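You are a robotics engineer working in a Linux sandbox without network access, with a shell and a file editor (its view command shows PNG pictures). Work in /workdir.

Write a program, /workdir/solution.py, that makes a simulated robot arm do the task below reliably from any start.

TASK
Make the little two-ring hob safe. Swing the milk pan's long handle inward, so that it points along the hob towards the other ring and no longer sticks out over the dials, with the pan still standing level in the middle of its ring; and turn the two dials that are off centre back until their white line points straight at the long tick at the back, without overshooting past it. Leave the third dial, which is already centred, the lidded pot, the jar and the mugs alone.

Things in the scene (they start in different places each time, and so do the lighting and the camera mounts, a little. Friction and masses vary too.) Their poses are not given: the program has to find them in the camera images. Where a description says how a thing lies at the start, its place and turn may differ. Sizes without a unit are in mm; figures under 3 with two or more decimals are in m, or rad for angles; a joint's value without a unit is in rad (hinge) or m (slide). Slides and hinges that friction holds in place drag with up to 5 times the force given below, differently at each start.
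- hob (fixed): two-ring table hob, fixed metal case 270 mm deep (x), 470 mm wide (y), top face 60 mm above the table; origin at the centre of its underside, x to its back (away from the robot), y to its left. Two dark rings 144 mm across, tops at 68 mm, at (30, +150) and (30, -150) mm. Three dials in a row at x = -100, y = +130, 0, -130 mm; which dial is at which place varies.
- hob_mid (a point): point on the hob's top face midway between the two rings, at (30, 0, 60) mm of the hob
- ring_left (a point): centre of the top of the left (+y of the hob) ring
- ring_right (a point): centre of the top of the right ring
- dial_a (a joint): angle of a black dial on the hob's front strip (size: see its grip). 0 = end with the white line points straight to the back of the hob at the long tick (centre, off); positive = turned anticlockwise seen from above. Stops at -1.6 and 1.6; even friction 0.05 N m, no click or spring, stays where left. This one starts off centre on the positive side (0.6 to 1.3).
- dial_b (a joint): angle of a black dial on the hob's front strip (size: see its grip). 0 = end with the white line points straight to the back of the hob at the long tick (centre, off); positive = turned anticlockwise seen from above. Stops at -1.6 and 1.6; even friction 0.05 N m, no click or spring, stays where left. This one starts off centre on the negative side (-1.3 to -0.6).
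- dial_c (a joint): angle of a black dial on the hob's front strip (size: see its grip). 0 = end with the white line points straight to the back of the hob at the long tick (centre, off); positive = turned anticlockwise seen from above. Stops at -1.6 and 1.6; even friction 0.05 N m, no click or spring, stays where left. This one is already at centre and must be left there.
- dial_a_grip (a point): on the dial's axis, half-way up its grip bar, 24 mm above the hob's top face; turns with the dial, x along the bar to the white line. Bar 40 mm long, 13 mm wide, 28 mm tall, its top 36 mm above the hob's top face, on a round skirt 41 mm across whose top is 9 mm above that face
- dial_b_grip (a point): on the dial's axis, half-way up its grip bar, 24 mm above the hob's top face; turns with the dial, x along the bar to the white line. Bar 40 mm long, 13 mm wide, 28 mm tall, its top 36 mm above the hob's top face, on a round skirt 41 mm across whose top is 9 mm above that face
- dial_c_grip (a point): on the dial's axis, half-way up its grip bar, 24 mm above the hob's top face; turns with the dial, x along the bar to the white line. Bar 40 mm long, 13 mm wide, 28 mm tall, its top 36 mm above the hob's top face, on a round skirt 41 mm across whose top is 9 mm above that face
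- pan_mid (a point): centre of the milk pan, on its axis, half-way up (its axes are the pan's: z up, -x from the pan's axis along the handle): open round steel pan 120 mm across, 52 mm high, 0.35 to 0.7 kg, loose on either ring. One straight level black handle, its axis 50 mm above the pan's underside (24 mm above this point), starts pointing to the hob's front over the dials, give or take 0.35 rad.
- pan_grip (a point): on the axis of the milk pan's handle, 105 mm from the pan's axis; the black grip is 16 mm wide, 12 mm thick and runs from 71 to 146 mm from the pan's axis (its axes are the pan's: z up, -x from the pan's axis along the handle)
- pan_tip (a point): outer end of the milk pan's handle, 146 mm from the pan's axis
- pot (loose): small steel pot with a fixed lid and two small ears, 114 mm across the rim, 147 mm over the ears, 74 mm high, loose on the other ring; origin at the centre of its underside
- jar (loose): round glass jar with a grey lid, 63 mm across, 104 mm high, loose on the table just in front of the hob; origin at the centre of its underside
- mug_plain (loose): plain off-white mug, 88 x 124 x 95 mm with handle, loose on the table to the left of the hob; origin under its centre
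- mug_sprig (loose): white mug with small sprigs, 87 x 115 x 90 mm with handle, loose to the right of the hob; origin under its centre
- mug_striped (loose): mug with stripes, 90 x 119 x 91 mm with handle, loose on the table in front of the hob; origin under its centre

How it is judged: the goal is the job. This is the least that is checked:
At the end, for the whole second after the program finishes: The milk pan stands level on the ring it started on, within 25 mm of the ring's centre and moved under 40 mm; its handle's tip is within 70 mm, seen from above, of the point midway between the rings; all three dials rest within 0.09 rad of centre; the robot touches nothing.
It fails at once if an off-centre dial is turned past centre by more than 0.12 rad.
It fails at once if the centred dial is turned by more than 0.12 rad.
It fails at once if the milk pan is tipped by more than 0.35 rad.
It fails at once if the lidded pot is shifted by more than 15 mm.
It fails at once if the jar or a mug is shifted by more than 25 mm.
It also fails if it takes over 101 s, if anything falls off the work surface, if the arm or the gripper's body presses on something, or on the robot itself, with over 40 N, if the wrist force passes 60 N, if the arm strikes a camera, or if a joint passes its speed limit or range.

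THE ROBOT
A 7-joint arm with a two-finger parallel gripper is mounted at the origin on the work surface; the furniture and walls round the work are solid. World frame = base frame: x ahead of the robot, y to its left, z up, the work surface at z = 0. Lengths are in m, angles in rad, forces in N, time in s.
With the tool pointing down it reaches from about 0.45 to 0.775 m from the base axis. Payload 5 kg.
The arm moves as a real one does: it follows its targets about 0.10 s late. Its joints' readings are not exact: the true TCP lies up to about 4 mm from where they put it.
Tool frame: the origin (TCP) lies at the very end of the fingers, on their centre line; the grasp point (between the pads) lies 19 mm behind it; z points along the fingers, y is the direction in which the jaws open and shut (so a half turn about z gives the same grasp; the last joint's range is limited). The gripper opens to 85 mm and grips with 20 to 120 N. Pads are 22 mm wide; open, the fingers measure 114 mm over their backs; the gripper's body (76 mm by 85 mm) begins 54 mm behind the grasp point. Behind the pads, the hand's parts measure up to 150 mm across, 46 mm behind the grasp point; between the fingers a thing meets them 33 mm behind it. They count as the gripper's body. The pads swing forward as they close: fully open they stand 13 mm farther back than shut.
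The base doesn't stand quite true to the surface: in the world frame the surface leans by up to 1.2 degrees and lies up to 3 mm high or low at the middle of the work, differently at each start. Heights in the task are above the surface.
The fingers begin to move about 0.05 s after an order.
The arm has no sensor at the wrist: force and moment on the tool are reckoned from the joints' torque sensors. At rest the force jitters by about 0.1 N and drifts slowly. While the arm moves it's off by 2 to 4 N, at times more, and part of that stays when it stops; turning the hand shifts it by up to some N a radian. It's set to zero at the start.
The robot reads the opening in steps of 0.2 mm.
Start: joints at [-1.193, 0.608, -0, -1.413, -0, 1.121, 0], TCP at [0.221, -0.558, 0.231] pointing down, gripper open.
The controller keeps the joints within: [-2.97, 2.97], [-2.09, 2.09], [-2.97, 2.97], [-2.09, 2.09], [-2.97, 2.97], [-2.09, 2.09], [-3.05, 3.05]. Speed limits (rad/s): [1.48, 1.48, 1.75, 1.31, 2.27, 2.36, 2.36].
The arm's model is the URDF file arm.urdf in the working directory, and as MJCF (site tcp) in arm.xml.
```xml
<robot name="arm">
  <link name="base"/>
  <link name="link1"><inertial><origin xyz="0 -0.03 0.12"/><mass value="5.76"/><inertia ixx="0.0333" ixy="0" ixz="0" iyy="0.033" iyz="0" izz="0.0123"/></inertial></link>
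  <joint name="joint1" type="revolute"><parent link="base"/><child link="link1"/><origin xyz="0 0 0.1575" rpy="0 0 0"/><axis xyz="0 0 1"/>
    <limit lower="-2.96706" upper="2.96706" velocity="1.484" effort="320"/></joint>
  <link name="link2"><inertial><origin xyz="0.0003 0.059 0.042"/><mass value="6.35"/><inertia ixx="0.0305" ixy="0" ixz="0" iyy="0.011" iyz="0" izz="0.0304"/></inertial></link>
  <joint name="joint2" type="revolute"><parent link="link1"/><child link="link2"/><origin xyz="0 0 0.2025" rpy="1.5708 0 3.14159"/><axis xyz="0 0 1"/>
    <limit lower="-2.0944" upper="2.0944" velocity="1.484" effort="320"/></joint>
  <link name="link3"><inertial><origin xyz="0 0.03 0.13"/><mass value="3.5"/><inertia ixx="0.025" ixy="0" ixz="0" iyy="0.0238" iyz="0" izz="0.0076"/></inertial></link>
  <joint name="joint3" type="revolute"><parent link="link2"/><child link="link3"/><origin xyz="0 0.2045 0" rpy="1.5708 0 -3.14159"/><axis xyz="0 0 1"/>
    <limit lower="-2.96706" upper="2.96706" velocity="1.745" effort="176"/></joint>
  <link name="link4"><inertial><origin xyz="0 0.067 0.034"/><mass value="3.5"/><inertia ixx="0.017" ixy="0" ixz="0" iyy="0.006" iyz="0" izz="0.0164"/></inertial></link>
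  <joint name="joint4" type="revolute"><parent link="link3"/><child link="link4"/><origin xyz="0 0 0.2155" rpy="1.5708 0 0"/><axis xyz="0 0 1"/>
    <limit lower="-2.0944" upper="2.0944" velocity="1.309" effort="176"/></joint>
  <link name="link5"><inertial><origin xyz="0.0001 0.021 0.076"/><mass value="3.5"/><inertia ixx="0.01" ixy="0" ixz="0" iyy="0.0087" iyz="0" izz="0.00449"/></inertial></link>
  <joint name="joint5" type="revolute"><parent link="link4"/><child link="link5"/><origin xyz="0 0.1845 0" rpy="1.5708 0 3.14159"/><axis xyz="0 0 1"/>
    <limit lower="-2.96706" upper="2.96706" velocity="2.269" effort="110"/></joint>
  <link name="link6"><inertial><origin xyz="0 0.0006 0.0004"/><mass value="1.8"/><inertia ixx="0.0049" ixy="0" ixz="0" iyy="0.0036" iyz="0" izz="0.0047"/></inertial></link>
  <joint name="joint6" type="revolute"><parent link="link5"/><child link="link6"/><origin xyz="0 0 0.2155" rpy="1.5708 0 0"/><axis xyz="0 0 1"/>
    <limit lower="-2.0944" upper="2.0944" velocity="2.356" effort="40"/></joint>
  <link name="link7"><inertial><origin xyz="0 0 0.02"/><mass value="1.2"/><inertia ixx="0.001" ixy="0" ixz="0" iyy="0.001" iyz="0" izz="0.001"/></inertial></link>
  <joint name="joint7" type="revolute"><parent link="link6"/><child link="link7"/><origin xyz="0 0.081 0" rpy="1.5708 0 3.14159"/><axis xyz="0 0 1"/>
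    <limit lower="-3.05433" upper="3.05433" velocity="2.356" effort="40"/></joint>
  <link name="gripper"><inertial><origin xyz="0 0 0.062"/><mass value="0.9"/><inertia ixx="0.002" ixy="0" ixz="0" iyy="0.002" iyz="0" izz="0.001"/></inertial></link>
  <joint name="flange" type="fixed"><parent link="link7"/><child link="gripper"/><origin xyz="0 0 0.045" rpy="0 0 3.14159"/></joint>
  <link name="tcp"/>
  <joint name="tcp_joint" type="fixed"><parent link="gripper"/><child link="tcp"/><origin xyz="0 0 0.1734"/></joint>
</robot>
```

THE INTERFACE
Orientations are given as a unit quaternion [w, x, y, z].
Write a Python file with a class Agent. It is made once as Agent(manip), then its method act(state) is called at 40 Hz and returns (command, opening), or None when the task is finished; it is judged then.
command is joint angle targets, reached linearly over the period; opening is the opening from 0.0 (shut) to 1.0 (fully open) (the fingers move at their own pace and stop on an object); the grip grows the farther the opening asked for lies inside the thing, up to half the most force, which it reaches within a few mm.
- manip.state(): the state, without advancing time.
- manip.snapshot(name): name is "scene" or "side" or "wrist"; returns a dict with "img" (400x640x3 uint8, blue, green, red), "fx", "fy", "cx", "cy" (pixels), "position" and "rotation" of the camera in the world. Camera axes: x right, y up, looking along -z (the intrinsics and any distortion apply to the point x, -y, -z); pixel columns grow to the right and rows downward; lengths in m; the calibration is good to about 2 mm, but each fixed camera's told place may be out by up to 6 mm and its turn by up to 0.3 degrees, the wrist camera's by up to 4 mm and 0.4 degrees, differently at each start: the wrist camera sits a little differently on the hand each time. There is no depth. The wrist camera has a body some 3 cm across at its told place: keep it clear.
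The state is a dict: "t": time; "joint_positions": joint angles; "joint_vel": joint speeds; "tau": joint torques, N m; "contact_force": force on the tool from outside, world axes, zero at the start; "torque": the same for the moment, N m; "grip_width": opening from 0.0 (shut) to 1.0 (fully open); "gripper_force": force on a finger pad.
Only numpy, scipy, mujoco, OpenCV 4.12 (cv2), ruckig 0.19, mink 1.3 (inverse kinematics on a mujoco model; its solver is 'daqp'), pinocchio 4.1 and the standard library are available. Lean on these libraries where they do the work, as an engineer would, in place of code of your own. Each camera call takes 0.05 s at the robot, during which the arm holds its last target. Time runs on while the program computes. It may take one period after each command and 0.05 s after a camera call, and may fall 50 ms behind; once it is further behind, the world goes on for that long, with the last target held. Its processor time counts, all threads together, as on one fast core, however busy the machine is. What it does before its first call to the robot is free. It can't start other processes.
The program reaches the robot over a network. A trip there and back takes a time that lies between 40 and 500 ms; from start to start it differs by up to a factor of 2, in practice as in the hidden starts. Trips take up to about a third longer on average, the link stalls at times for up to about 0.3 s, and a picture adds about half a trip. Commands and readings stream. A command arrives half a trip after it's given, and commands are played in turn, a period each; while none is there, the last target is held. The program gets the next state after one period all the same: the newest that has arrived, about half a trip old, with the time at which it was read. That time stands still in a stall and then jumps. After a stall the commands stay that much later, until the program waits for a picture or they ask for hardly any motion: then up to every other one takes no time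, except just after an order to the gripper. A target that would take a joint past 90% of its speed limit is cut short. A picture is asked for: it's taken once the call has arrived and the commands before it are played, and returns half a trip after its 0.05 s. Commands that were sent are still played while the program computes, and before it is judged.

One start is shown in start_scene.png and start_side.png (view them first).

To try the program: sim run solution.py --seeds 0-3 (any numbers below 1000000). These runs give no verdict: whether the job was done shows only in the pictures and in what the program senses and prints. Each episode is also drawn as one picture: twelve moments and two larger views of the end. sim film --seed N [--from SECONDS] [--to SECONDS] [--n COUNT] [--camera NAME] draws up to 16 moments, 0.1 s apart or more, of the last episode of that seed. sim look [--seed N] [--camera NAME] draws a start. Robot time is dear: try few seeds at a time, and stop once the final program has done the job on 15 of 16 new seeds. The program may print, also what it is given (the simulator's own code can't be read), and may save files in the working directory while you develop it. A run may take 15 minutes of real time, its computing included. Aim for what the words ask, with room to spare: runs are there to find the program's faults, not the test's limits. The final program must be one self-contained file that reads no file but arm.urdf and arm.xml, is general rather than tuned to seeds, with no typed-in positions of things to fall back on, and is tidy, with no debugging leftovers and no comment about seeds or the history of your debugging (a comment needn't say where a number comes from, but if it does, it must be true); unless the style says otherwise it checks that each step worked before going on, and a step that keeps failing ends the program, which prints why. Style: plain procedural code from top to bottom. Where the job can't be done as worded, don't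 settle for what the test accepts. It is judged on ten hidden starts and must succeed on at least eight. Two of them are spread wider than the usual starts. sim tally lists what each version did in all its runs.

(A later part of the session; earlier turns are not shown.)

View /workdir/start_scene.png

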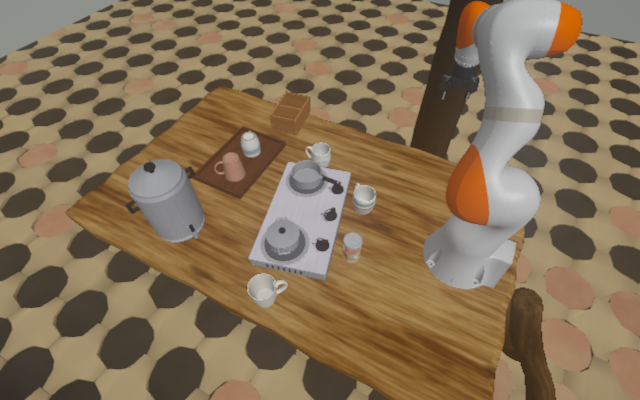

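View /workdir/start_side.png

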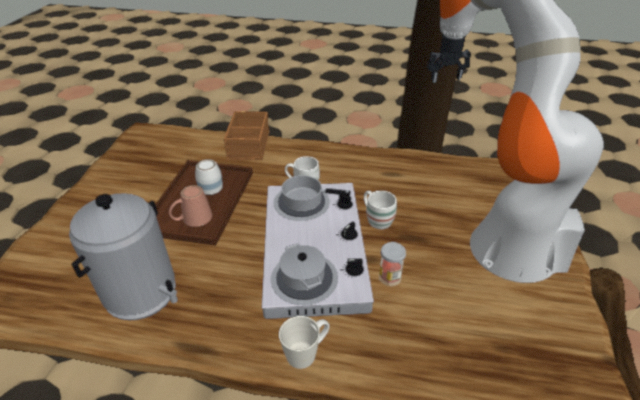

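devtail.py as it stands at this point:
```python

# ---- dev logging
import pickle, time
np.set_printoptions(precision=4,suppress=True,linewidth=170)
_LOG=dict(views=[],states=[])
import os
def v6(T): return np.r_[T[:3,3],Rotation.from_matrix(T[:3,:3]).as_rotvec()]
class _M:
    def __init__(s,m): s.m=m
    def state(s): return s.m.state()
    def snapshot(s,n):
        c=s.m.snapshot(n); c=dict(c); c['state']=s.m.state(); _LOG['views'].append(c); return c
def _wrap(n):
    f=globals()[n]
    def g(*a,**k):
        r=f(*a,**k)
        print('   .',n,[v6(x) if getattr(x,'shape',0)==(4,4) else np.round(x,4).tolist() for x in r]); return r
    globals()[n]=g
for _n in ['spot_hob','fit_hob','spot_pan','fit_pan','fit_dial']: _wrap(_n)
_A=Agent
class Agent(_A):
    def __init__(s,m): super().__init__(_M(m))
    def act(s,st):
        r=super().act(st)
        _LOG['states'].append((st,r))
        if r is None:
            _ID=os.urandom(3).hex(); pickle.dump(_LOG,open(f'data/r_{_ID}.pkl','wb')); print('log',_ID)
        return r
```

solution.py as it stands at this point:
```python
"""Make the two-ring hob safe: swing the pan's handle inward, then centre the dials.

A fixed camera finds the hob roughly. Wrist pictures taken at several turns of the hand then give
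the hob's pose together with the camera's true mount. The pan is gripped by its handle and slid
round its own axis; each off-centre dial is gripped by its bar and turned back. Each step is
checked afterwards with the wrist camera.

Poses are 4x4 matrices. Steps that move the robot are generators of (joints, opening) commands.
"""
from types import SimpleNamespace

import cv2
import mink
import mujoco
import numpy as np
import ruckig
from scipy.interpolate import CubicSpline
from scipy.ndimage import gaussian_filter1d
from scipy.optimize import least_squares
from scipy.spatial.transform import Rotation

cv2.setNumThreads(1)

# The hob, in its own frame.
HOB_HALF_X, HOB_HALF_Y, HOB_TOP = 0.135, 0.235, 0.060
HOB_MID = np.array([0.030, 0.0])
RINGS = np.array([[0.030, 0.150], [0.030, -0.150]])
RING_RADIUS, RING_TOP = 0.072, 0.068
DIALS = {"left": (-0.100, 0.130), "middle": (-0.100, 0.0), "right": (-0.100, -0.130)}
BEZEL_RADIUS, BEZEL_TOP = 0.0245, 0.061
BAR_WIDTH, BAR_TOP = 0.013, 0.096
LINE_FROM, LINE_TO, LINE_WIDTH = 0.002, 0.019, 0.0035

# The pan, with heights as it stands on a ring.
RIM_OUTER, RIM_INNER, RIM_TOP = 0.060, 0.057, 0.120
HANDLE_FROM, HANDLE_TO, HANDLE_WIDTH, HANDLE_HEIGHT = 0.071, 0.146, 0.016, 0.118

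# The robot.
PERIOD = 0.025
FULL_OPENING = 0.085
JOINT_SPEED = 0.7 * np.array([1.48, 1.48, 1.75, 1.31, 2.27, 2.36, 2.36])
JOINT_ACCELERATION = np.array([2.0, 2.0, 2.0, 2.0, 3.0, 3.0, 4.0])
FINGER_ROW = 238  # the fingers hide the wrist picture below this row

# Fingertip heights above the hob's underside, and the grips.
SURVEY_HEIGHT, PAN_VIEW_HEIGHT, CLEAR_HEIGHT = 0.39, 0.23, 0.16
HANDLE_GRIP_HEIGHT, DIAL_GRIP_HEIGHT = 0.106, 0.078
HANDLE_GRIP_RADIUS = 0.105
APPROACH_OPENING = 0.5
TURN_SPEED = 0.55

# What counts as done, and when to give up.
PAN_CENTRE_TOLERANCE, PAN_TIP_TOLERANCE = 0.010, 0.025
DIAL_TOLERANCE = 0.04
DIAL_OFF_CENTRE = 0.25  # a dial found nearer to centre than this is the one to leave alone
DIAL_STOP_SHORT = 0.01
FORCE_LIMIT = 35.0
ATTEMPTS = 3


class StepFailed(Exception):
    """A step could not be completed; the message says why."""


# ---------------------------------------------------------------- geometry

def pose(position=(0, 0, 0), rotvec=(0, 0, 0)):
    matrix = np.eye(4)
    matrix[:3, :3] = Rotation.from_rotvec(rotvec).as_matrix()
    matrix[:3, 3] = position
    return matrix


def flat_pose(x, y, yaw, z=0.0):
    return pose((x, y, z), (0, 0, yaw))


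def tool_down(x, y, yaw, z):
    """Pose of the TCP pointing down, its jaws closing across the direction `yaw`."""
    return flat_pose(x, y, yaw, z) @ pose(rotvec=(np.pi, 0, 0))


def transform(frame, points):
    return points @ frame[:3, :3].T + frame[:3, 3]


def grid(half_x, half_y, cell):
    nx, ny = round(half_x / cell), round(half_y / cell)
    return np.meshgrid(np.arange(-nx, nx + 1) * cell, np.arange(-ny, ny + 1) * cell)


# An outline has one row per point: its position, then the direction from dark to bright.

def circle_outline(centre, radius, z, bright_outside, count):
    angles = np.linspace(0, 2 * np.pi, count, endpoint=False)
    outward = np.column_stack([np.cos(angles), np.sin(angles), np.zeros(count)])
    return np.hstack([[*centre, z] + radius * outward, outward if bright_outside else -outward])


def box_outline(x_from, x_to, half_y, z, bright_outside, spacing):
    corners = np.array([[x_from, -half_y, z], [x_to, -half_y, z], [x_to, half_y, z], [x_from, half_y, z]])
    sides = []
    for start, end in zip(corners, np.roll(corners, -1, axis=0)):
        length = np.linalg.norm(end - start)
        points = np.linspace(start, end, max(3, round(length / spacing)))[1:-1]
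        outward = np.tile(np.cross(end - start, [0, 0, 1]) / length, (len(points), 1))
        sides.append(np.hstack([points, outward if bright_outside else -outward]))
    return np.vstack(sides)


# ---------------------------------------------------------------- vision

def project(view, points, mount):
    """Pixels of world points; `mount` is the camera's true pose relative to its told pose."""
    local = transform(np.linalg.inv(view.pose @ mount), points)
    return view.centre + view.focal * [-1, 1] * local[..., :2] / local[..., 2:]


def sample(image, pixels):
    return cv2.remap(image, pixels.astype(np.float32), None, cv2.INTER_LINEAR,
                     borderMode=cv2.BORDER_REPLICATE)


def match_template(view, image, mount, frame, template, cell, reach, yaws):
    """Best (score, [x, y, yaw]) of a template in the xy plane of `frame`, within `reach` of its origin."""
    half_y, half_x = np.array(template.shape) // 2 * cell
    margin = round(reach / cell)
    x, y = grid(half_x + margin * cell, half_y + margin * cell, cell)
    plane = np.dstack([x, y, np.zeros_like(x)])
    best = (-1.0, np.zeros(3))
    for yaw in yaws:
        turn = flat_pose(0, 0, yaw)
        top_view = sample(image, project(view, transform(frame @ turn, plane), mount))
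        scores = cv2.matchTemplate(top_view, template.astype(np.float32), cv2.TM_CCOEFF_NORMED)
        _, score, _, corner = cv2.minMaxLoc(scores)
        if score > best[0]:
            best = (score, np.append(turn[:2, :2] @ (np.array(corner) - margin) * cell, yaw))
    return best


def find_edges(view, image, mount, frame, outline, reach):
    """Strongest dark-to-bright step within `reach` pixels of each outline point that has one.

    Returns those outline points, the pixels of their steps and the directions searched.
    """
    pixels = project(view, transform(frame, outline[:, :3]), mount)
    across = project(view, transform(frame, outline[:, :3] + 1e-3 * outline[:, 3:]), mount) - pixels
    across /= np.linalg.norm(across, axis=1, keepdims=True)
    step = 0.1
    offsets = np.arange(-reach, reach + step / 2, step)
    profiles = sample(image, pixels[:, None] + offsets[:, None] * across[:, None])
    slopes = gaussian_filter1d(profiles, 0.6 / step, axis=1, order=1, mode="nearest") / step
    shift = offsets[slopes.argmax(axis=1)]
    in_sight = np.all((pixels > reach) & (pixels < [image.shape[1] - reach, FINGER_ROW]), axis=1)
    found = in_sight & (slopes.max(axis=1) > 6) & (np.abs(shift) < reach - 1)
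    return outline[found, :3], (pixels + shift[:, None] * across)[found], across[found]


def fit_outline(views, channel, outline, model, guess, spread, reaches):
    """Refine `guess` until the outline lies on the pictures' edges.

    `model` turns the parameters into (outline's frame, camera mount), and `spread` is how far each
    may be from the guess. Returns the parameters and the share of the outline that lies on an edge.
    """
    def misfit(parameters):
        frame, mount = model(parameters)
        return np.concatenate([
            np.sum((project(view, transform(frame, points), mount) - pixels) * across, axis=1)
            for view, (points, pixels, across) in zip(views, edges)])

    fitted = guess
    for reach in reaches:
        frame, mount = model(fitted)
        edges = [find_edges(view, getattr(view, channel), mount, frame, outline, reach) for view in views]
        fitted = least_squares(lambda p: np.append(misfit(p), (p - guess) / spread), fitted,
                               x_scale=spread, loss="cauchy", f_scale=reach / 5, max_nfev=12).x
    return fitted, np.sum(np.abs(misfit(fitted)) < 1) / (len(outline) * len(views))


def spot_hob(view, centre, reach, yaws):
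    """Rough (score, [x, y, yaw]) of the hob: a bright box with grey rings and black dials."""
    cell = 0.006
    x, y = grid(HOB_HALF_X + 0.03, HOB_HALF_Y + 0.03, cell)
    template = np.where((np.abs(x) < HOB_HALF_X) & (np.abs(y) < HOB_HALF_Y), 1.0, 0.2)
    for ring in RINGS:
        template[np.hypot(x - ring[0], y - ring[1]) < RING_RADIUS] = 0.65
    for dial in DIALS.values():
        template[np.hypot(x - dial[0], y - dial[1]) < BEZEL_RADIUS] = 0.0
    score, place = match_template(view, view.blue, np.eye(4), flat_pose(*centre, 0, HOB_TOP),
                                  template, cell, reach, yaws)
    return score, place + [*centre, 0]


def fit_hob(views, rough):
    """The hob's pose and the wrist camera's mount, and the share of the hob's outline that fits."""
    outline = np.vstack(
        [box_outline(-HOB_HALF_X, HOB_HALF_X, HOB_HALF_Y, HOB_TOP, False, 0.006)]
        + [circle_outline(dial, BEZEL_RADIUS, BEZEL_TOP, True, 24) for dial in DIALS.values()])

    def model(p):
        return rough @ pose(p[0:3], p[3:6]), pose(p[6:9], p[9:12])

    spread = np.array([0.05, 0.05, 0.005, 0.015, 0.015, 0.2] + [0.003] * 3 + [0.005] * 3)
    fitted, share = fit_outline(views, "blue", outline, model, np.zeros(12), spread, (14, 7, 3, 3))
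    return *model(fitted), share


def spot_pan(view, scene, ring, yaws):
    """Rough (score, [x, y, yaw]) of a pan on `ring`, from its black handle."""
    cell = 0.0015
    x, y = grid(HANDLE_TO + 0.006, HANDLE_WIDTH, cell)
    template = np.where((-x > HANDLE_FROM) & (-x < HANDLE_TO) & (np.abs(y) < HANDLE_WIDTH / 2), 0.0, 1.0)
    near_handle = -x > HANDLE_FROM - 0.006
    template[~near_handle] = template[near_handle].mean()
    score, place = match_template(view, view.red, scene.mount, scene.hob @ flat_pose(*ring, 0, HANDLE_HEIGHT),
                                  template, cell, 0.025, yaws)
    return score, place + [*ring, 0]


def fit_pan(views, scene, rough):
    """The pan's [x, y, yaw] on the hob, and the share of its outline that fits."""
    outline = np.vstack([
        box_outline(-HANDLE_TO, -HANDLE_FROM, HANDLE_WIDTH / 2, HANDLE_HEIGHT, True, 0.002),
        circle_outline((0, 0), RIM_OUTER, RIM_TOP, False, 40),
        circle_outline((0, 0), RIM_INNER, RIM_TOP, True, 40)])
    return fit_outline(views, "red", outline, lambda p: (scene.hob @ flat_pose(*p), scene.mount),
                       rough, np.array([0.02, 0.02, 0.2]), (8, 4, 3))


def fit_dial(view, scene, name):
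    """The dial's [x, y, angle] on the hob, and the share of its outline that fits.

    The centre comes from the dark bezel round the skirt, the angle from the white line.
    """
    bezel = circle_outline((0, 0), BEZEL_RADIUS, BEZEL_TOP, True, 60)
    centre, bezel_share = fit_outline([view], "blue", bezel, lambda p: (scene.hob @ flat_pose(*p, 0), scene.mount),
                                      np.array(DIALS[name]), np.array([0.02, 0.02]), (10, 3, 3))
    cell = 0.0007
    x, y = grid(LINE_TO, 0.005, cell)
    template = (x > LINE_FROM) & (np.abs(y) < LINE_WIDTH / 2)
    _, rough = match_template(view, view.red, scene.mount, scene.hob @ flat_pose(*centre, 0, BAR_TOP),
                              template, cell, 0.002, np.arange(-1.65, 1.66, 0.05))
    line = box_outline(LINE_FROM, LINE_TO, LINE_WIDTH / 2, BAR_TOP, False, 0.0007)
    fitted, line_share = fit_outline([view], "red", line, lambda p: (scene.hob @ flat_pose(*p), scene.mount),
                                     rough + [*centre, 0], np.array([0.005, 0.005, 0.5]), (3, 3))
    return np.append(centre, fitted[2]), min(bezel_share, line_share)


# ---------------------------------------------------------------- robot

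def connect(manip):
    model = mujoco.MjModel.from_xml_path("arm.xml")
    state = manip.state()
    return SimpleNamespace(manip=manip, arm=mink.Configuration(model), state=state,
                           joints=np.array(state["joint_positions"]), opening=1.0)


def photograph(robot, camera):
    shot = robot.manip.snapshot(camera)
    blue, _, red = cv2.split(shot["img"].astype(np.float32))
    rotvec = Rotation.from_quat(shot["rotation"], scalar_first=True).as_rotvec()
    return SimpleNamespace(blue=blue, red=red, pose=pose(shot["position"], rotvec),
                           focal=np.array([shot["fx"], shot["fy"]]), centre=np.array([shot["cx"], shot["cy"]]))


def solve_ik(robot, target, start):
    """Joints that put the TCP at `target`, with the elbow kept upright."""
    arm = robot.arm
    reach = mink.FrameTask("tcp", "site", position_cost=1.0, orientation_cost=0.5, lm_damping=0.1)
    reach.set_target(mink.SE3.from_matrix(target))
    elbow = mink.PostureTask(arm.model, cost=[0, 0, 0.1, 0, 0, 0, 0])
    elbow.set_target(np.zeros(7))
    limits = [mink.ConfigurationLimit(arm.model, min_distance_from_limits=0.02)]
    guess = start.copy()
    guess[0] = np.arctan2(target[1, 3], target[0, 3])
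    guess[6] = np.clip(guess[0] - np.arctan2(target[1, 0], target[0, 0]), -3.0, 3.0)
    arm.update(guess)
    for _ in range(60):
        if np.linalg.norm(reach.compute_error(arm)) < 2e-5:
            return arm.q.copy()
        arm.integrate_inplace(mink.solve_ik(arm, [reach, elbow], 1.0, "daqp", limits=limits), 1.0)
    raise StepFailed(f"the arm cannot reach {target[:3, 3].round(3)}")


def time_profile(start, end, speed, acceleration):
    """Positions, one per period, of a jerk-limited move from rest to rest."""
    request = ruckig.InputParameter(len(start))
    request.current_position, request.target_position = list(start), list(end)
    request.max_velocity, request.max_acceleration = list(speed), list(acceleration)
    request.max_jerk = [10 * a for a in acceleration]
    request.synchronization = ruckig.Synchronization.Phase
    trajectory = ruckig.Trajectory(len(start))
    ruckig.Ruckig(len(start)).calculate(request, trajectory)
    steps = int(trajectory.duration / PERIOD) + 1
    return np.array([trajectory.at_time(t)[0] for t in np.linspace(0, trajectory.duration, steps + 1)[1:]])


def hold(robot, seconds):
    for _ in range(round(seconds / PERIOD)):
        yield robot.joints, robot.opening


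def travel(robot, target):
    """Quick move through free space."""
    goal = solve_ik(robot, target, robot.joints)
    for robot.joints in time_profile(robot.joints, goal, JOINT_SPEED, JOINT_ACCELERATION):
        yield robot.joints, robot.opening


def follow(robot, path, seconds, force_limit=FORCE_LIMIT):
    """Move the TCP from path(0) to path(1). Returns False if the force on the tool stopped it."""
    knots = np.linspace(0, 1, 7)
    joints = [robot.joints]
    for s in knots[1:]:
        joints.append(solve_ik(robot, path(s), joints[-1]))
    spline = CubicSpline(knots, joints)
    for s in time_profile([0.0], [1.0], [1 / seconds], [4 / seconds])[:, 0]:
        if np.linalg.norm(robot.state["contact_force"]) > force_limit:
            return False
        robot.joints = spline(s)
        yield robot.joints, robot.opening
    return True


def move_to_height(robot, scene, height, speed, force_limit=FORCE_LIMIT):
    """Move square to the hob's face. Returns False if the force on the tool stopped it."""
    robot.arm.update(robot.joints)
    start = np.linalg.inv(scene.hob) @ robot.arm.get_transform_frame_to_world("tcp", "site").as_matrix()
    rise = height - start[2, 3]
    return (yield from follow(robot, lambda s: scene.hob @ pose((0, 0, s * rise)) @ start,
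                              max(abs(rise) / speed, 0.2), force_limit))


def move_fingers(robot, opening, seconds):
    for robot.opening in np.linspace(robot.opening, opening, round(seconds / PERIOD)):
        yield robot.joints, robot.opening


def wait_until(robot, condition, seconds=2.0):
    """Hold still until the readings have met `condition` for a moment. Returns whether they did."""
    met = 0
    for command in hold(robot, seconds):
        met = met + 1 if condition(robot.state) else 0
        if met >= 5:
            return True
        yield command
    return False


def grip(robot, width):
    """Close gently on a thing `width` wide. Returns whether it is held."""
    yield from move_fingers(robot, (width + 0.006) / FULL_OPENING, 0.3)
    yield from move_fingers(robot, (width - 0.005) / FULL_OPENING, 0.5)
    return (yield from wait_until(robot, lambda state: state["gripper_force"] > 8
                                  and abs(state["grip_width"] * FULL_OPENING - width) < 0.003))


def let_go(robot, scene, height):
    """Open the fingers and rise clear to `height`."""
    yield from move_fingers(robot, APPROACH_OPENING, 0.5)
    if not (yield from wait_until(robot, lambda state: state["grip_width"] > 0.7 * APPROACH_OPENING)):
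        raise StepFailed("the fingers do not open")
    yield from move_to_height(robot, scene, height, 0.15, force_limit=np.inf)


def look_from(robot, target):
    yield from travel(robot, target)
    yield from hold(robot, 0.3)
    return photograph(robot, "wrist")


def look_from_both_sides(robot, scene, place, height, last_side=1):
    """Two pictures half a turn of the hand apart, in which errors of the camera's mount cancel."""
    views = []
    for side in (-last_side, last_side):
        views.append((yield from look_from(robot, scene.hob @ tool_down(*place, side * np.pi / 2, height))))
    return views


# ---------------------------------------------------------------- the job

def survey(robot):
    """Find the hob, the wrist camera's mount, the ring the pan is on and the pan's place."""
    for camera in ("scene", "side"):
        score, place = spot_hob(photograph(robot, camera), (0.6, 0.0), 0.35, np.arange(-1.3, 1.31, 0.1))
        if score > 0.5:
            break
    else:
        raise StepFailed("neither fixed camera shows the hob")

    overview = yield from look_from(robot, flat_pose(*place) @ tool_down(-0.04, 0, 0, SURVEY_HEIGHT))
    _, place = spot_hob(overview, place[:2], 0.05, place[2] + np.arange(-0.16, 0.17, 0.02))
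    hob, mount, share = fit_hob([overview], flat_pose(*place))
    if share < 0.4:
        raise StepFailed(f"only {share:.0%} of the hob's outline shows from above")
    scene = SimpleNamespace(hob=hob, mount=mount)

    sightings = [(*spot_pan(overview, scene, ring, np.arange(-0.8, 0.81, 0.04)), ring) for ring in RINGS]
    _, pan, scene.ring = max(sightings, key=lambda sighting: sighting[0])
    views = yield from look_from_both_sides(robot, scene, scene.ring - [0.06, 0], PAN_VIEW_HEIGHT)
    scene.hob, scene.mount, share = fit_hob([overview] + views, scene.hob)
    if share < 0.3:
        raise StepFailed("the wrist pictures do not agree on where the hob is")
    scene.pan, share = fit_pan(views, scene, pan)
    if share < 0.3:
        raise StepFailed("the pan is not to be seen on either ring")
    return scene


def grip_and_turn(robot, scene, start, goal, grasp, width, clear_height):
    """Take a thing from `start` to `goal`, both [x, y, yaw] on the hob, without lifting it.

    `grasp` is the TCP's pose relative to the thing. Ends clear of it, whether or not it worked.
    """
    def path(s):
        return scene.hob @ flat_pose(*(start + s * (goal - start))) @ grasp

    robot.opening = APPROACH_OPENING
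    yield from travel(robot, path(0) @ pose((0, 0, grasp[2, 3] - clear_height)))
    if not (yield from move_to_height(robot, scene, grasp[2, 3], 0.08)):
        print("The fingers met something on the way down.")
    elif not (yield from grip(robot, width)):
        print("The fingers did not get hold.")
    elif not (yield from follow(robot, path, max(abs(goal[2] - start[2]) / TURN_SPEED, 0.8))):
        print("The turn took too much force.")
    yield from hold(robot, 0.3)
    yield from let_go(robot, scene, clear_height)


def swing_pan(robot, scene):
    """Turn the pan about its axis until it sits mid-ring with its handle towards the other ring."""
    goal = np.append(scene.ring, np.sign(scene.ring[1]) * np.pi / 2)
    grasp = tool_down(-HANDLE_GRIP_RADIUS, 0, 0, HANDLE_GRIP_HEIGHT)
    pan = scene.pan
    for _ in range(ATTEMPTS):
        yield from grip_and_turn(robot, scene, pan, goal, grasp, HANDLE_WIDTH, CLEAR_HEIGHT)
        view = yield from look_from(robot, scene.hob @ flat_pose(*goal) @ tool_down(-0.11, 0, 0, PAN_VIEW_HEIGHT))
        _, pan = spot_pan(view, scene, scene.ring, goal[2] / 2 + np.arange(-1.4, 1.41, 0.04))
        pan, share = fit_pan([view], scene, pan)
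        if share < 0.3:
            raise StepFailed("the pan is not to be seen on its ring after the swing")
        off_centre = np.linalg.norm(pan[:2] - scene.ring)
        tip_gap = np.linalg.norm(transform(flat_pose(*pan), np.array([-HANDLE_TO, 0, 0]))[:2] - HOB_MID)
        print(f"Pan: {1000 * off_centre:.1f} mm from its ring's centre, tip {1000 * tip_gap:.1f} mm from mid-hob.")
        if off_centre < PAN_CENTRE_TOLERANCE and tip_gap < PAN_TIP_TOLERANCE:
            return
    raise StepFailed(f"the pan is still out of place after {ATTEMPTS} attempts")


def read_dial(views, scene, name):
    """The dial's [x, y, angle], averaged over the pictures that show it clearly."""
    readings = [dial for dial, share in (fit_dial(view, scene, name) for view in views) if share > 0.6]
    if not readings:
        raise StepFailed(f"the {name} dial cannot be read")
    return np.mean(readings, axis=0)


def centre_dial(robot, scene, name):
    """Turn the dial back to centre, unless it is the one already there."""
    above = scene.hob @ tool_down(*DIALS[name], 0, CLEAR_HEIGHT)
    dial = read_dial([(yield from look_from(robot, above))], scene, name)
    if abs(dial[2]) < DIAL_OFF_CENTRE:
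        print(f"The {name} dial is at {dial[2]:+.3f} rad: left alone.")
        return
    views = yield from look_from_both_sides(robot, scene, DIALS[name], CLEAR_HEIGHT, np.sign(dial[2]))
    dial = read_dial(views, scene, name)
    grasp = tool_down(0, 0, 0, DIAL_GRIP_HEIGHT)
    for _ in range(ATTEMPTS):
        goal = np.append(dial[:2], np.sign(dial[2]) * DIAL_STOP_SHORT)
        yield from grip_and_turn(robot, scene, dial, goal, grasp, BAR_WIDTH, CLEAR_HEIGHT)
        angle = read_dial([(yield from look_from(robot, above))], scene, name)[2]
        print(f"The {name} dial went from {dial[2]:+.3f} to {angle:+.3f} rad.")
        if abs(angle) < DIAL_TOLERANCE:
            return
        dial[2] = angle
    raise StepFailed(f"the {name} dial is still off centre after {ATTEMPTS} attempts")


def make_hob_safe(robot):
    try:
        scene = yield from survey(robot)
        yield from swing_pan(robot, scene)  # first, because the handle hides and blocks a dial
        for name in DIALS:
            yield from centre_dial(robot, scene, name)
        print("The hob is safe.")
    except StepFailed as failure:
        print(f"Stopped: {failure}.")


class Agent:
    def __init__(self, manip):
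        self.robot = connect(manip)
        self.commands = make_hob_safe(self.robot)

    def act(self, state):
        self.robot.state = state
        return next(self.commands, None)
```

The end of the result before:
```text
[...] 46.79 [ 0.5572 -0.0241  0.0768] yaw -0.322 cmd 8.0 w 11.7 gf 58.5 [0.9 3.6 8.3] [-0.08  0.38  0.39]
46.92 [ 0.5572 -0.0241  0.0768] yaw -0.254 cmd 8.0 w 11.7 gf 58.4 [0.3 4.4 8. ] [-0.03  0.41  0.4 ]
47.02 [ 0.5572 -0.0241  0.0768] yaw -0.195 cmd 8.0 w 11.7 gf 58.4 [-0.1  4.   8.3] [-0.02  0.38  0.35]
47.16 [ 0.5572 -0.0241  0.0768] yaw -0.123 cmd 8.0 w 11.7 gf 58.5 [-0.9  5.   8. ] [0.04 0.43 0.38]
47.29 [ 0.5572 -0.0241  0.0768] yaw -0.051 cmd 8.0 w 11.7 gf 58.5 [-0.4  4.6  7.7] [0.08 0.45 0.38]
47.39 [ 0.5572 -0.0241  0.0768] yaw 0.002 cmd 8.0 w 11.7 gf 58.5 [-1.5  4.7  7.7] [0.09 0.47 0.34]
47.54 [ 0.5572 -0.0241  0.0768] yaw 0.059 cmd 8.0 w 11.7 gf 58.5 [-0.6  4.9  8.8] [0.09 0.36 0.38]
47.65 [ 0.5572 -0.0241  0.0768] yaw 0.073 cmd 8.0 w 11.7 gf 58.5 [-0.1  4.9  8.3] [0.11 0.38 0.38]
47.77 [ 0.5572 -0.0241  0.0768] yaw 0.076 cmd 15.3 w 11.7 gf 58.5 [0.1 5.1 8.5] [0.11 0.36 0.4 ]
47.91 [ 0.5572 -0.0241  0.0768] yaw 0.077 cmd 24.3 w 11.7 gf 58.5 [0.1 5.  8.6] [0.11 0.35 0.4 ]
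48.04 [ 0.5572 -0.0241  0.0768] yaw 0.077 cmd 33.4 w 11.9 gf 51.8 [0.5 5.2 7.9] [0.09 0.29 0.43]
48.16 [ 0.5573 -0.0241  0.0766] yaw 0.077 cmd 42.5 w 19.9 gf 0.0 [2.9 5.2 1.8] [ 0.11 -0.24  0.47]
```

```bash
cd /workdir; python - <<'E'
s=open('solution.py').read()
def between(a,b,new):
    global s
    i=s.index(a); j=s.index(b); s=s[:i]+new+s[j:]
def rep(a,b):
    global s
    assert s.count(a)==1,a; s=s.replace(a,b)
between('def solve_ik','def time_profile','''def solve_ik(robot, target, start):
    """Joints that put the TCP at `target`, elbow upright. At the edge of reach the tool may lean a little."""
    arm = robot.arm
    reach = mink.FrameTask("tcp", "site", position_cost=1.0, orientation_cost=0.04, lm_damping=0.1)
    reach.set_target(mink.SE3.from_matrix(target))
    elbow = mink.PostureTask(arm.model, cost=[0, 0, 0.1, 0, 0, 0, 0])
    elbow.set_target(np.zeros(7))
    limits = [mink.ConfigurationLimit(arm.model, min_distance_from_limits=0.02)]
    guess = start.copy()
    guess[0] = np.arctan2(target[1, 3], target[0, 3])
    guess[6] = np.clip(guess[0] - np.arctan2(target[1, 0], target[0, 0]), -3.0, 3.0)
    arm.update(guess)
    for _ in range(60):
        step = mink.solve_ik(arm, [reach, elbow], 1.0, "daqp", limits=limits)
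        arm.integrate_inplace(step, 1.0)
        if np.abs(step).max() < 1e-5:
            break
    error = reach.compute_error(arm)
    if np.linalg.norm(error[:3]) > 0.001 or np.linalg.norm(error[3:]) > MOST_LEAN:
        raise StepFailed(f"the arm cannot reach {target[:3, 3].round(3)}")
    return arm.q.copy()


''')
rep('''    for s in time_profile([0.0], [1.0], [1 / seconds], [4 / seconds])[:, 0]:
        if np.linalg.norm(robot.state["contact_force"]) > force_limit:''','''    force_before = np.array(robot.state["contact_force"])
    for s in time_profile([0.0], [1.0], [1 / seconds], [4 / seconds])[:, 0]:
        if np.linalg.norm(robot.state["contact_force"] - force_before) > force_limit:''')
rep("FORCE_LIMIT = 35.0","FORCE_LIMIT = 25.0")
rep("DIAL_STOP_SHORT = 0.01\n","DIAL_STOP_SHORT = 0.015  # so that small errors do not carry a dial past centre\n")
rep("FINGER_ROW = 238","MOST_LEAN = 0.1\nFINGER_ROW = 238")
rep("Close gently on","Close on")
between('def look_from_both_sides','# ---------------------------------------------------------------- the job','''def look_round(robot, scene, place, height, yaws):
    """One wrist picture for each turn of the hand in `yaws`, with the TCP above `place` on the hob."""
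    views = []
    for yaw in yaws:
        views.append((yield from look_from(robot, scene.hob @ tool_down(*place, yaw, height))))
    return views


''')
between('def survey','def grip_and_turn','''def find_hob(robot):
    """The hob's pose, and the wrist picture of the whole hob that it comes from."""
    for camera in ("scene", "side"):
        score, place = spot_hob(photograph(robot, camera), MID_REACH, 0.35, np.arange(-1.3, 1.31, 0.1))
        if score < 0.45:
            continue
        overview = yield from look_from(robot, flat_pose(*place) @ tool_down(-0.04, 0, 0, SURVEY_HEIGHT))
        _, place = spot_hob(overview, place[:2], 0.05, place[2] + np.arange(-0.16, 0.17, 0.02))
        hob, _, share = fit_hob([overview], flat_pose(*place))
        if share > 0.5:
            return hob, overview
    raise StepFailed("the hob is not to be seen")


def survey(robot):
    """Find the hob, the wrist camera's mount, the hand's twist, the pan's ring and the pan's place."""
    hob, overview = yield from find_hob(robot)
    scene = SimpleNamespace(hob=hob, mount=np.eye(4))
    yaws = np.arange(-0.8, 0.81, 0.04)
    for scene.ring in sorted(RINGS, key=lambda ring: -spot_pan(overview, scene, ring, yaws)[0]):
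        views = yield from look_round(robot, scene, scene.ring - [0.06, 0], PAN_VIEW_HEIGHT, BOTH_SIDES)
        scene.hob, scene.mount, hob_share = fit_hob([overview] + views, hob)
        scene.pan, pan_share = fit_pan(views, scene, yaws)
        if hob_share > 0.3 and pan_share > 0.35:
            # The jaws share the camera's turn about the vertical that the joints' readings miss.
            scene.twist = overview.pose[2, :3] @ Rotation.from_matrix(scene.mount[:3, :3]).as_rotvec()
            return scene
    raise StepFailed("the pan is not to be seen on either ring")


def inspect_pan(robot, scene, goal_yaw):
    """The pan's [x, y, yaw] after a swing towards `goal_yaw`, wherever on the way it ended."""
    for yaw in np.linspace(goal_yaw, 0, ATTEMPTS):
        place = scene.ring - HANDLE_GRIP_RADIUS * np.array([np.cos(yaw), np.sin(yaw)])
        views = yield from look_round(robot, scene, place, PAN_VIEW_HEIGHT, [yaw])
        pan, share = fit_pan(views, scene, goal_yaw / 2 + np.arange(-1.4, 1.41, 0.04))
        if share > 0.4:
            return pan
    raise StepFailed("the pan is not to be seen on its ring after the swing")


def inspect_dial(robot, scene, name, yaws):
    """The dial's [x, y, angle], averaged over pictures with the hand turned to about `yaws`."""
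    for offset in (0.0, 0.3, -0.3):
        views = yield from look_round(robot, scene, DIALS[name], CLEAR_HEIGHT, np.add(yaws, offset))
        readings, shares = zip(*(fit_dial(view, scene, name) for view in views))
        if min(shares) > 0.55:
            return np.mean(readings, axis=0)
    raise StepFailed(f"the {name} dial cannot be read")


''')
between('def fit_pan','def fit_dial','''def fit_pan(views, scene, yaws):
    """The pan's [x, y, yaw] on the hob, sought among `yaws`, and the share of its outline that fits."""
    _, rough = max((spot_pan(view, scene, scene.ring, yaws) for view in views), key=lambda spot: spot[0])
    outline = np.vstack([
        box_outline(-HANDLE_TO, -HANDLE_FROM, HANDLE_WIDTH / 2, HANDLE_HEIGHT, True, 0.002),
        circle_outline((0, 0), RIM_OUTER, RIM_TOP, False, 40),
        circle_outline((0, 0), RIM_INNER, RIM_TOP, True, 40)])
    return fit_outline(views, "red", outline, lambda p: (scene.hob @ flat_pose(*p), scene.mount),
                       rough, np.array([0.02, 0.02, 0.2]), (8, 4, 3))


''')
between('def swing_pan','def make_hob_safe','''def swing_pan(robot, scene):
    """Turn the pan about its axis until it sits mid-ring with its handle towards the other ring."""
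    goal = np.append(scene.ring, np.sign(scene.ring[1]) * np.pi / 2)
    grasp = tool_down(-HANDLE_GRIP_RADIUS, 0, -scene.twist, HANDLE_GRIP_HEIGHT)
    pan = scene.pan
    for _ in range(ATTEMPTS):
        yield from grip_and_turn(robot, scene, pan, goal, grasp, HANDLE_WIDTH)
        pan = yield from inspect_pan(robot, scene, goal[2])
        off_centre = np.linalg.norm(pan[:2] - scene.ring)
        tip_gap = np.linalg.norm(transform(flat_pose(*pan), np.array([-HANDLE_TO, 0, 0]))[:2] - HOB_MID)
        print(f"Pan: {1000 * off_centre:.1f} mm from its ring's centre, tip {1000 * tip_gap:.1f} mm from mid-hob.")
        if off_centre < PAN_CENTRE_TOLERANCE and tip_gap < PAN_TIP_TOLERANCE:
            return
    raise StepFailed(f"the pan is still out of place after {ATTEMPTS} attempts")


def centre_dial(robot, scene, name):
    """Turn the dial back to centre, unless it is the one already there."""
    _, _, angle = yield from inspect_dial(robot, scene, name, [0.0])
    if abs(angle) < DIAL_OFF_CENTRE:
        print(f"The {name} dial is at {angle:+.3f} rad: left alone.")
        return
    dial = yield from inspect_dial(robot, scene, name, np.sign(angle) * BOTH_SIDES)
    grasp = tool_down(0, 0, -scene.twist, DIAL_GRIP_HEIGHT)
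    for _ in range(ATTEMPTS):
        goal = np.append(dial[:2], np.sign(dial[2]) * DIAL_STOP_SHORT)
        yield from grip_and_turn(robot, scene, dial, goal, grasp, BAR_WIDTH)
        _, _, angle = yield from inspect_dial(robot, scene, name, [0.0])
        print(f"The {name} dial went from {dial[2]:+.3f} to {angle:+.3f} rad.")
        if abs(angle) < DIAL_TOLERANCE:
            return
        dial[2] = angle
    raise StepFailed(f"the {name} dial is still off centre after {ATTEMPTS} attempts")


''')
rep("grasp, width, clear_height):","grasp, width):")
rep("grasp[2, 3] - clear_height","grasp[2, 3] - CLEAR_HEIGHT")
rep("let_go(robot, scene, clear_height)","let_go(robot, scene)")
rep('''def let_go(robot, scene, height):
    """Open the fingers and rise clear to `height`."""''','''def let_go(robot, scene):
    """Open the fingers and rise clear."""''')
rep("scene, height, 0.15, force","scene, CLEAR_HEIGHT, 0.15, force")
rep("MOST_LEAN = 0.1\n","MID_REACH = (0.6, 0.0)  # the hob is sought all round the middle of the arm's reach\nMOST_LEAN = 0.1\n")
rep("below this row\n","below this row\nBOTH_SIDES = np.array([-np.pi / 2, np.pi / 2])  # turns of the hand between which camera errors cancel\n")
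open('solution.py','w').write(s)
E
cat > t4.py <<'E'
from solution import *
import time
class M:
    def state(s): return dict(joint_positions=np.array([-1.193,.608,0,-1.413,0,1.121,0]))
rng=np.random.default_rng(0); bad=0; T=[]
for k in range(150):
    r=connect(M()); pl=[rng.uniform(.52,.72),rng.uniform(-.2,.2),rng.uniform(-.8,.8)]; H=flat_pose(*pl); sg=rng.choice([-1,1])
    P=[(-.04,0,0,.39),(-.03,.15*sg,-1.57,.23),(-.03,.15*sg,1.57,.23),(-.075,.15*sg,0,.16),(-.075,.15*sg,0,.106),(.03,.045*sg,1.57*sg,.106),(.03,.045*sg,1.57*sg,.23)]
    for d in DIALS.values(): P+=[(*d,0,.16),(*d,-1.57,.16),(*d,1.57,.16),(*d,1.3,.078),(*d,0,.078)]
    for p in P:
        tg=H@tool_down(*p)
        try:
            t=time.process_time(); r.joints=solve_ik(r,tg,r.joints); T.append(time.process_time()-t)
            assert abs(r.joints[2])<.05 and abs(r.joints[4])<.2 and r.joints[3]<0,(r.joints,pl,p)
        except StepFailed as e: print(np.round(pl,2),np.round(p,2),np.hypot(*tg[:2,3]).round(3)); break
print(np.mean(T),np.max(T))
E
python t4.py; sed -i "s/'spot_hob','fit_hob','spot_pan',/'spot_hob','fit_hob',/" devtail.py; cat solution.py devtail.py > dev.py; sim run dev.py --seeds 4-7
```

```text
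[ 0.52  0.14 -0.75] [-0.1  -0.13  1.3   0.08] 0.377
[ 0.71 -0.19  0.58] [-0.03 -0.15 -1.57  0.23] 0.841
[0.52 0.11 0.77] [-0.1   0.13  1.3   0.08] 0.383
[ 0.54 -0.04  0.6 ] [-0.1   0.13  1.3   0.08] 0.382
[ 0.52 -0.13  0.61] [-0.08  0.15  0.    0.11] 0.381
[ 0.71 -0.13  0.56] [-0.03 -0.15 -1.57  0.23] 0.813
[ 0.52 -0.07  0.79] [-0.1   0.13  0.    0.16] 0.362
[ 0.52 -0.01 -0.51] [-0.1  -0.13  1.3   0.08] 0.379
0.00040722034501094816 0.0015251210000000182
seed 4: ran (51.47 s, 0.68 s of it while the program computed)
  peaks (forces smoothed over 0.04 s; joint_speed as a share of its limit): {'wrist_N': 9.11, 'joint_speed': 0.7}
  printed:
       . spot_hob [0.8312, [0.5517, 0.1358, 0.3]]
       . spot_hob [0.8862, [0.5574, 0.1376, 0.3]]
       . fit_hob [array([ 0.5572,  0.1378, -0.0008, -0.0005,  0.0084,  0.3039]), array([ 0.    , -0.0001,  0.0003,  0.0005, -0.0001, -0.    ]), 0.9419]
       . fit_hob [array([ 0.5576,  0.1396, -0.0012, -0.0033,  0.0097,  0.3157]), array([-0.0012,  0.0005,  0.0003,  0.0013, -0.0024,  0.0115]), 0.5333]
       . fit_pan [[0.0348, 0.1459, 0.1445], 0.5945]
       . fit_pan [[0.0307, 0.1505, 1.571], 0.6463]
    Pan: 0.9 mm from its ring's centre, tip 4.6 mm from mid-hob.
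       . fit_dial [[-0.1005, 0.1298, 0.7327], 0.9]
       . fit_dial [[-0.1007, 0.1302, 0.7368], 0.9]
       . fit_dial [[-0.1001, 0.1298, 0.7328], 0.8833]
       . fit_dial [[-0.1006, 0.1297, 0.0195], 0.9]
    The left dial went from +0.735 to +0.019 rad.
       . fit_dial [[-0.1009, -0.0009, -0.0063], 0.9]
    The middle dial is at -0.006 rad: left alone.
       . fit_dial [[-0.1014, -0.1316, -0.9752], 0.9]
       . fit_dial [[-0.1011, -0.1314, -0.9815], 0.9]
       . fit_dial [[-0.1016, -0.1313, -0.9803], 0.9]
       . fit_dial [[-0.1014, -0.1315, -0.0029], 0.9]
    The right dial went from -0.981 to -0.003 rad.
    The hob is safe.
    log 6bb673
seed 5: ran (50.1 s, 0.68 s of it while the program computed)
  peaks (forces smoothed over 0.04 s; joint_speed as a share of its limit): {'wrist_N': 10.15, 'joint_speed': 0.7}
  printed:
       . spot_hob [0.8164, [0.6089, -0.031, -0.1]]
       . spot_hob [0.8428, [0.6081, -0.037, -0.14]]
       . fit_hob [array([ 0.6098, -0.0362, -0.0028,  0.0149, -0.0038, -0.1332]), array([ 0.    , -0.0002,  0.0006, -0.0004, -0.0004, -0.0001]), 0.9484]
       . fit_hob [array([ 0.6086, -0.0338, -0.0036,  0.0181, -0.0026, -0.1204]), array([-0.0036, -0.0018, -0.0006,  0.0005, -0.0053,  0.0121]), 0.5398]
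       . fit_pan [[0.0268, -0.1454, 0.0412], 0.5549]
       . fit_pan [[0.0307, -0.1501, -1.5699], 0.6463]
    Pan: 0.7 mm from its ring's centre, tip 4.2 mm from mid-hob.
       . fit_dial [[-0.1014, 0.1314, -1.0744], 0.9]
       . fit_dial [[-0.1012, 0.1306, -1.074], 0.9]
       . fit_dial [[-0.1007, 0.1316, -1.079], 0.9]
       . fit_dial [[-0.1014, 0.1312, -0.0242], 0.9]
    The left dial went from -1.077 to -0.024 rad.
       . fit_dial [[-0.101, 0.0007, 0.7669], 0.9167]
       . fit_dial [[-0.1003, 0.0009, 0.7652], 0.9]
       . fit_dial [[-0.1008, -0.0001, 0.7671], 0.9]
       . fit_dial [[-0.101, 0.0006, 0.0226], 0.9]
    The middle dial went from +0.766 to +0.023 rad.
       . fit_dial [[-0.1008, -0.13, 0.0137], 0.9]
    The right dial is at +0.014 rad: left alone.
    The hob is safe.
    log e53005
seed 6: ran (52.28 s, 0.69 s of it while the program computed)
  peaks (forces smoothed over 0.04 s; joint_speed as a share of its limit): {'wrist_N': 10.03, 'joint_speed': 0.69}
  printed:
       . spot_hob [0.7754, [0.5546, -0.0316, -0.1]]
       . spot_hob [0.829, [0.5466, -0.0424, -0.18]]
       . fit_hob [array([ 0.5461, -0.0402,  0.0039,  0.0039,  0.0113, -0.1709]), array([ 0.    ,  0.0001, -0.0005,  0.0005, -0.0003, -0.0001]), 0.9032]
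       . fit_hob [array([ 0.5483, -0.0395,  0.0041,  0.0044,  0.0097, -0.1639]), array([-0.0041,  0.0006, -0.0001,  0.0034, -0.0069,  0.0054]), 0.5183]
       . fit_pan [[0.0252, -0.1537, 0.0909], 0.5976]
       . fit_pan [[0.0311, -0.15, -1.5668], 0.6402]
    Pan: 1.1 mm from its ring's centre, tip 4.0 mm from mid-hob.
       . fit_dial [[-0.1018, 0.1315, 0.0121], 0.9]
    The left dial is at +0.012 rad: left alone.
       . fit_dial [[-0.1012, 0.0008, 0.6443], 0.9]
       . fit_dial [[-0.1004, 0.0009, 0.6465], 0.8833]
       . fit_dial [[-0.101, -0.0002, 0.6449], 0.9]
       . fit_dial [[-0.1013, 0.0008, 0.0215], 0.9167]
    The middle dial went from +0.646 to +0.021 rad.
       . fit_dial [[-0.101, -0.13, -0.6937], 0.9]
       . fit_dial [[-0.1007, -0.1309, -0.6946], 0.9167]
       . fit_dial [[-0.1, -0.1297, -0.6924], 0.9]
       . fit_dial [[-0.1009, -0.1299, -0.0062], 0.9]
    The right dial went from -0.694 to -0.006 rad.
    The hob is safe.
    log 45a969
seed 7: ran (53.23 s, 0.66 s of it while the program computed)
  peaks (forces smoothed over 0.04 s; joint_speed as a share of its limit): {'wrist_N': 10.05, 'joint_speed': 0.7}
  printed:
       . spot_hob [0.7675, [0.5986, 0.0671, 0.2]]
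       . spot_hob [0.8475, [0.6055, 0.0621, 0.16]]
       . fit_hob [array([ 0.6067,  0.0615,  0.0032,  0.0121, -0.0115,  0.1493]), array([-0.    ,  0.0001, -0.0006, -0.0005, -0.0004, -0.0001]), 0.9129]
       . fit_hob [array([ 0.6096,  0.0638,  0.0035,  0.0137, -0.0137,  0.1609]), array([ 0.0001,  0.0007,  0.0003,  0.0042, -0.0002,  0.012 ]), 0.5409]
       . fit_pan [[0.0313, 0.1558, -0.2361], 0.6006]
       . fit_pan [[0.0306, 0.1502, 1.5711], 0.6341]
    Pan: 0.6 mm from its ring's centre, tip 4.3 mm from mid-hob.
       . fit_dial [[-0.1006, 0.1299, -0.0018], 0.9]
    The left dial is at -0.002 rad: left alone.
       . fit_dial [[-0.101, -0.0009, -0.8492], 0.9]
       . fit_dial [[-0.1006, -0.001, -0.8524], 0.9]
       . fit_dial [[-0.1008, -0.0004, -0.8519], 0.9]
       . fit_dial [[-0.101, -0.0008, -0.0062], 0.9]
    The middle dial went from -0.852 to -0.006 rad.
       . fit_dial [[-0.1016, -0.1314, 1.1907], 0.9]
       . fit_dial [[-0.1015, -0.1311, 1.1943], 0.9]
       . fit_dial [[-0.1012, -0.1316, 1.1952], 0.9]
       . fit_dial [[-0.1016, -0.1313, 0.0208], 0.9167]
    The right dial went from +1.195 to +0.021 rad.
    The hob is safe.
    log 89bc7a
seed 4 drawn, picture: /workdir/pics/film_14_4.png
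seed 5 drawn, picture: /workdir/pics/film_14_5.png
seed 6 drawn, picture: /workdir/pics/film_14_6.png
seed 7 drawn, picture: /workdir/pics/film_14_7.png
4 run
```

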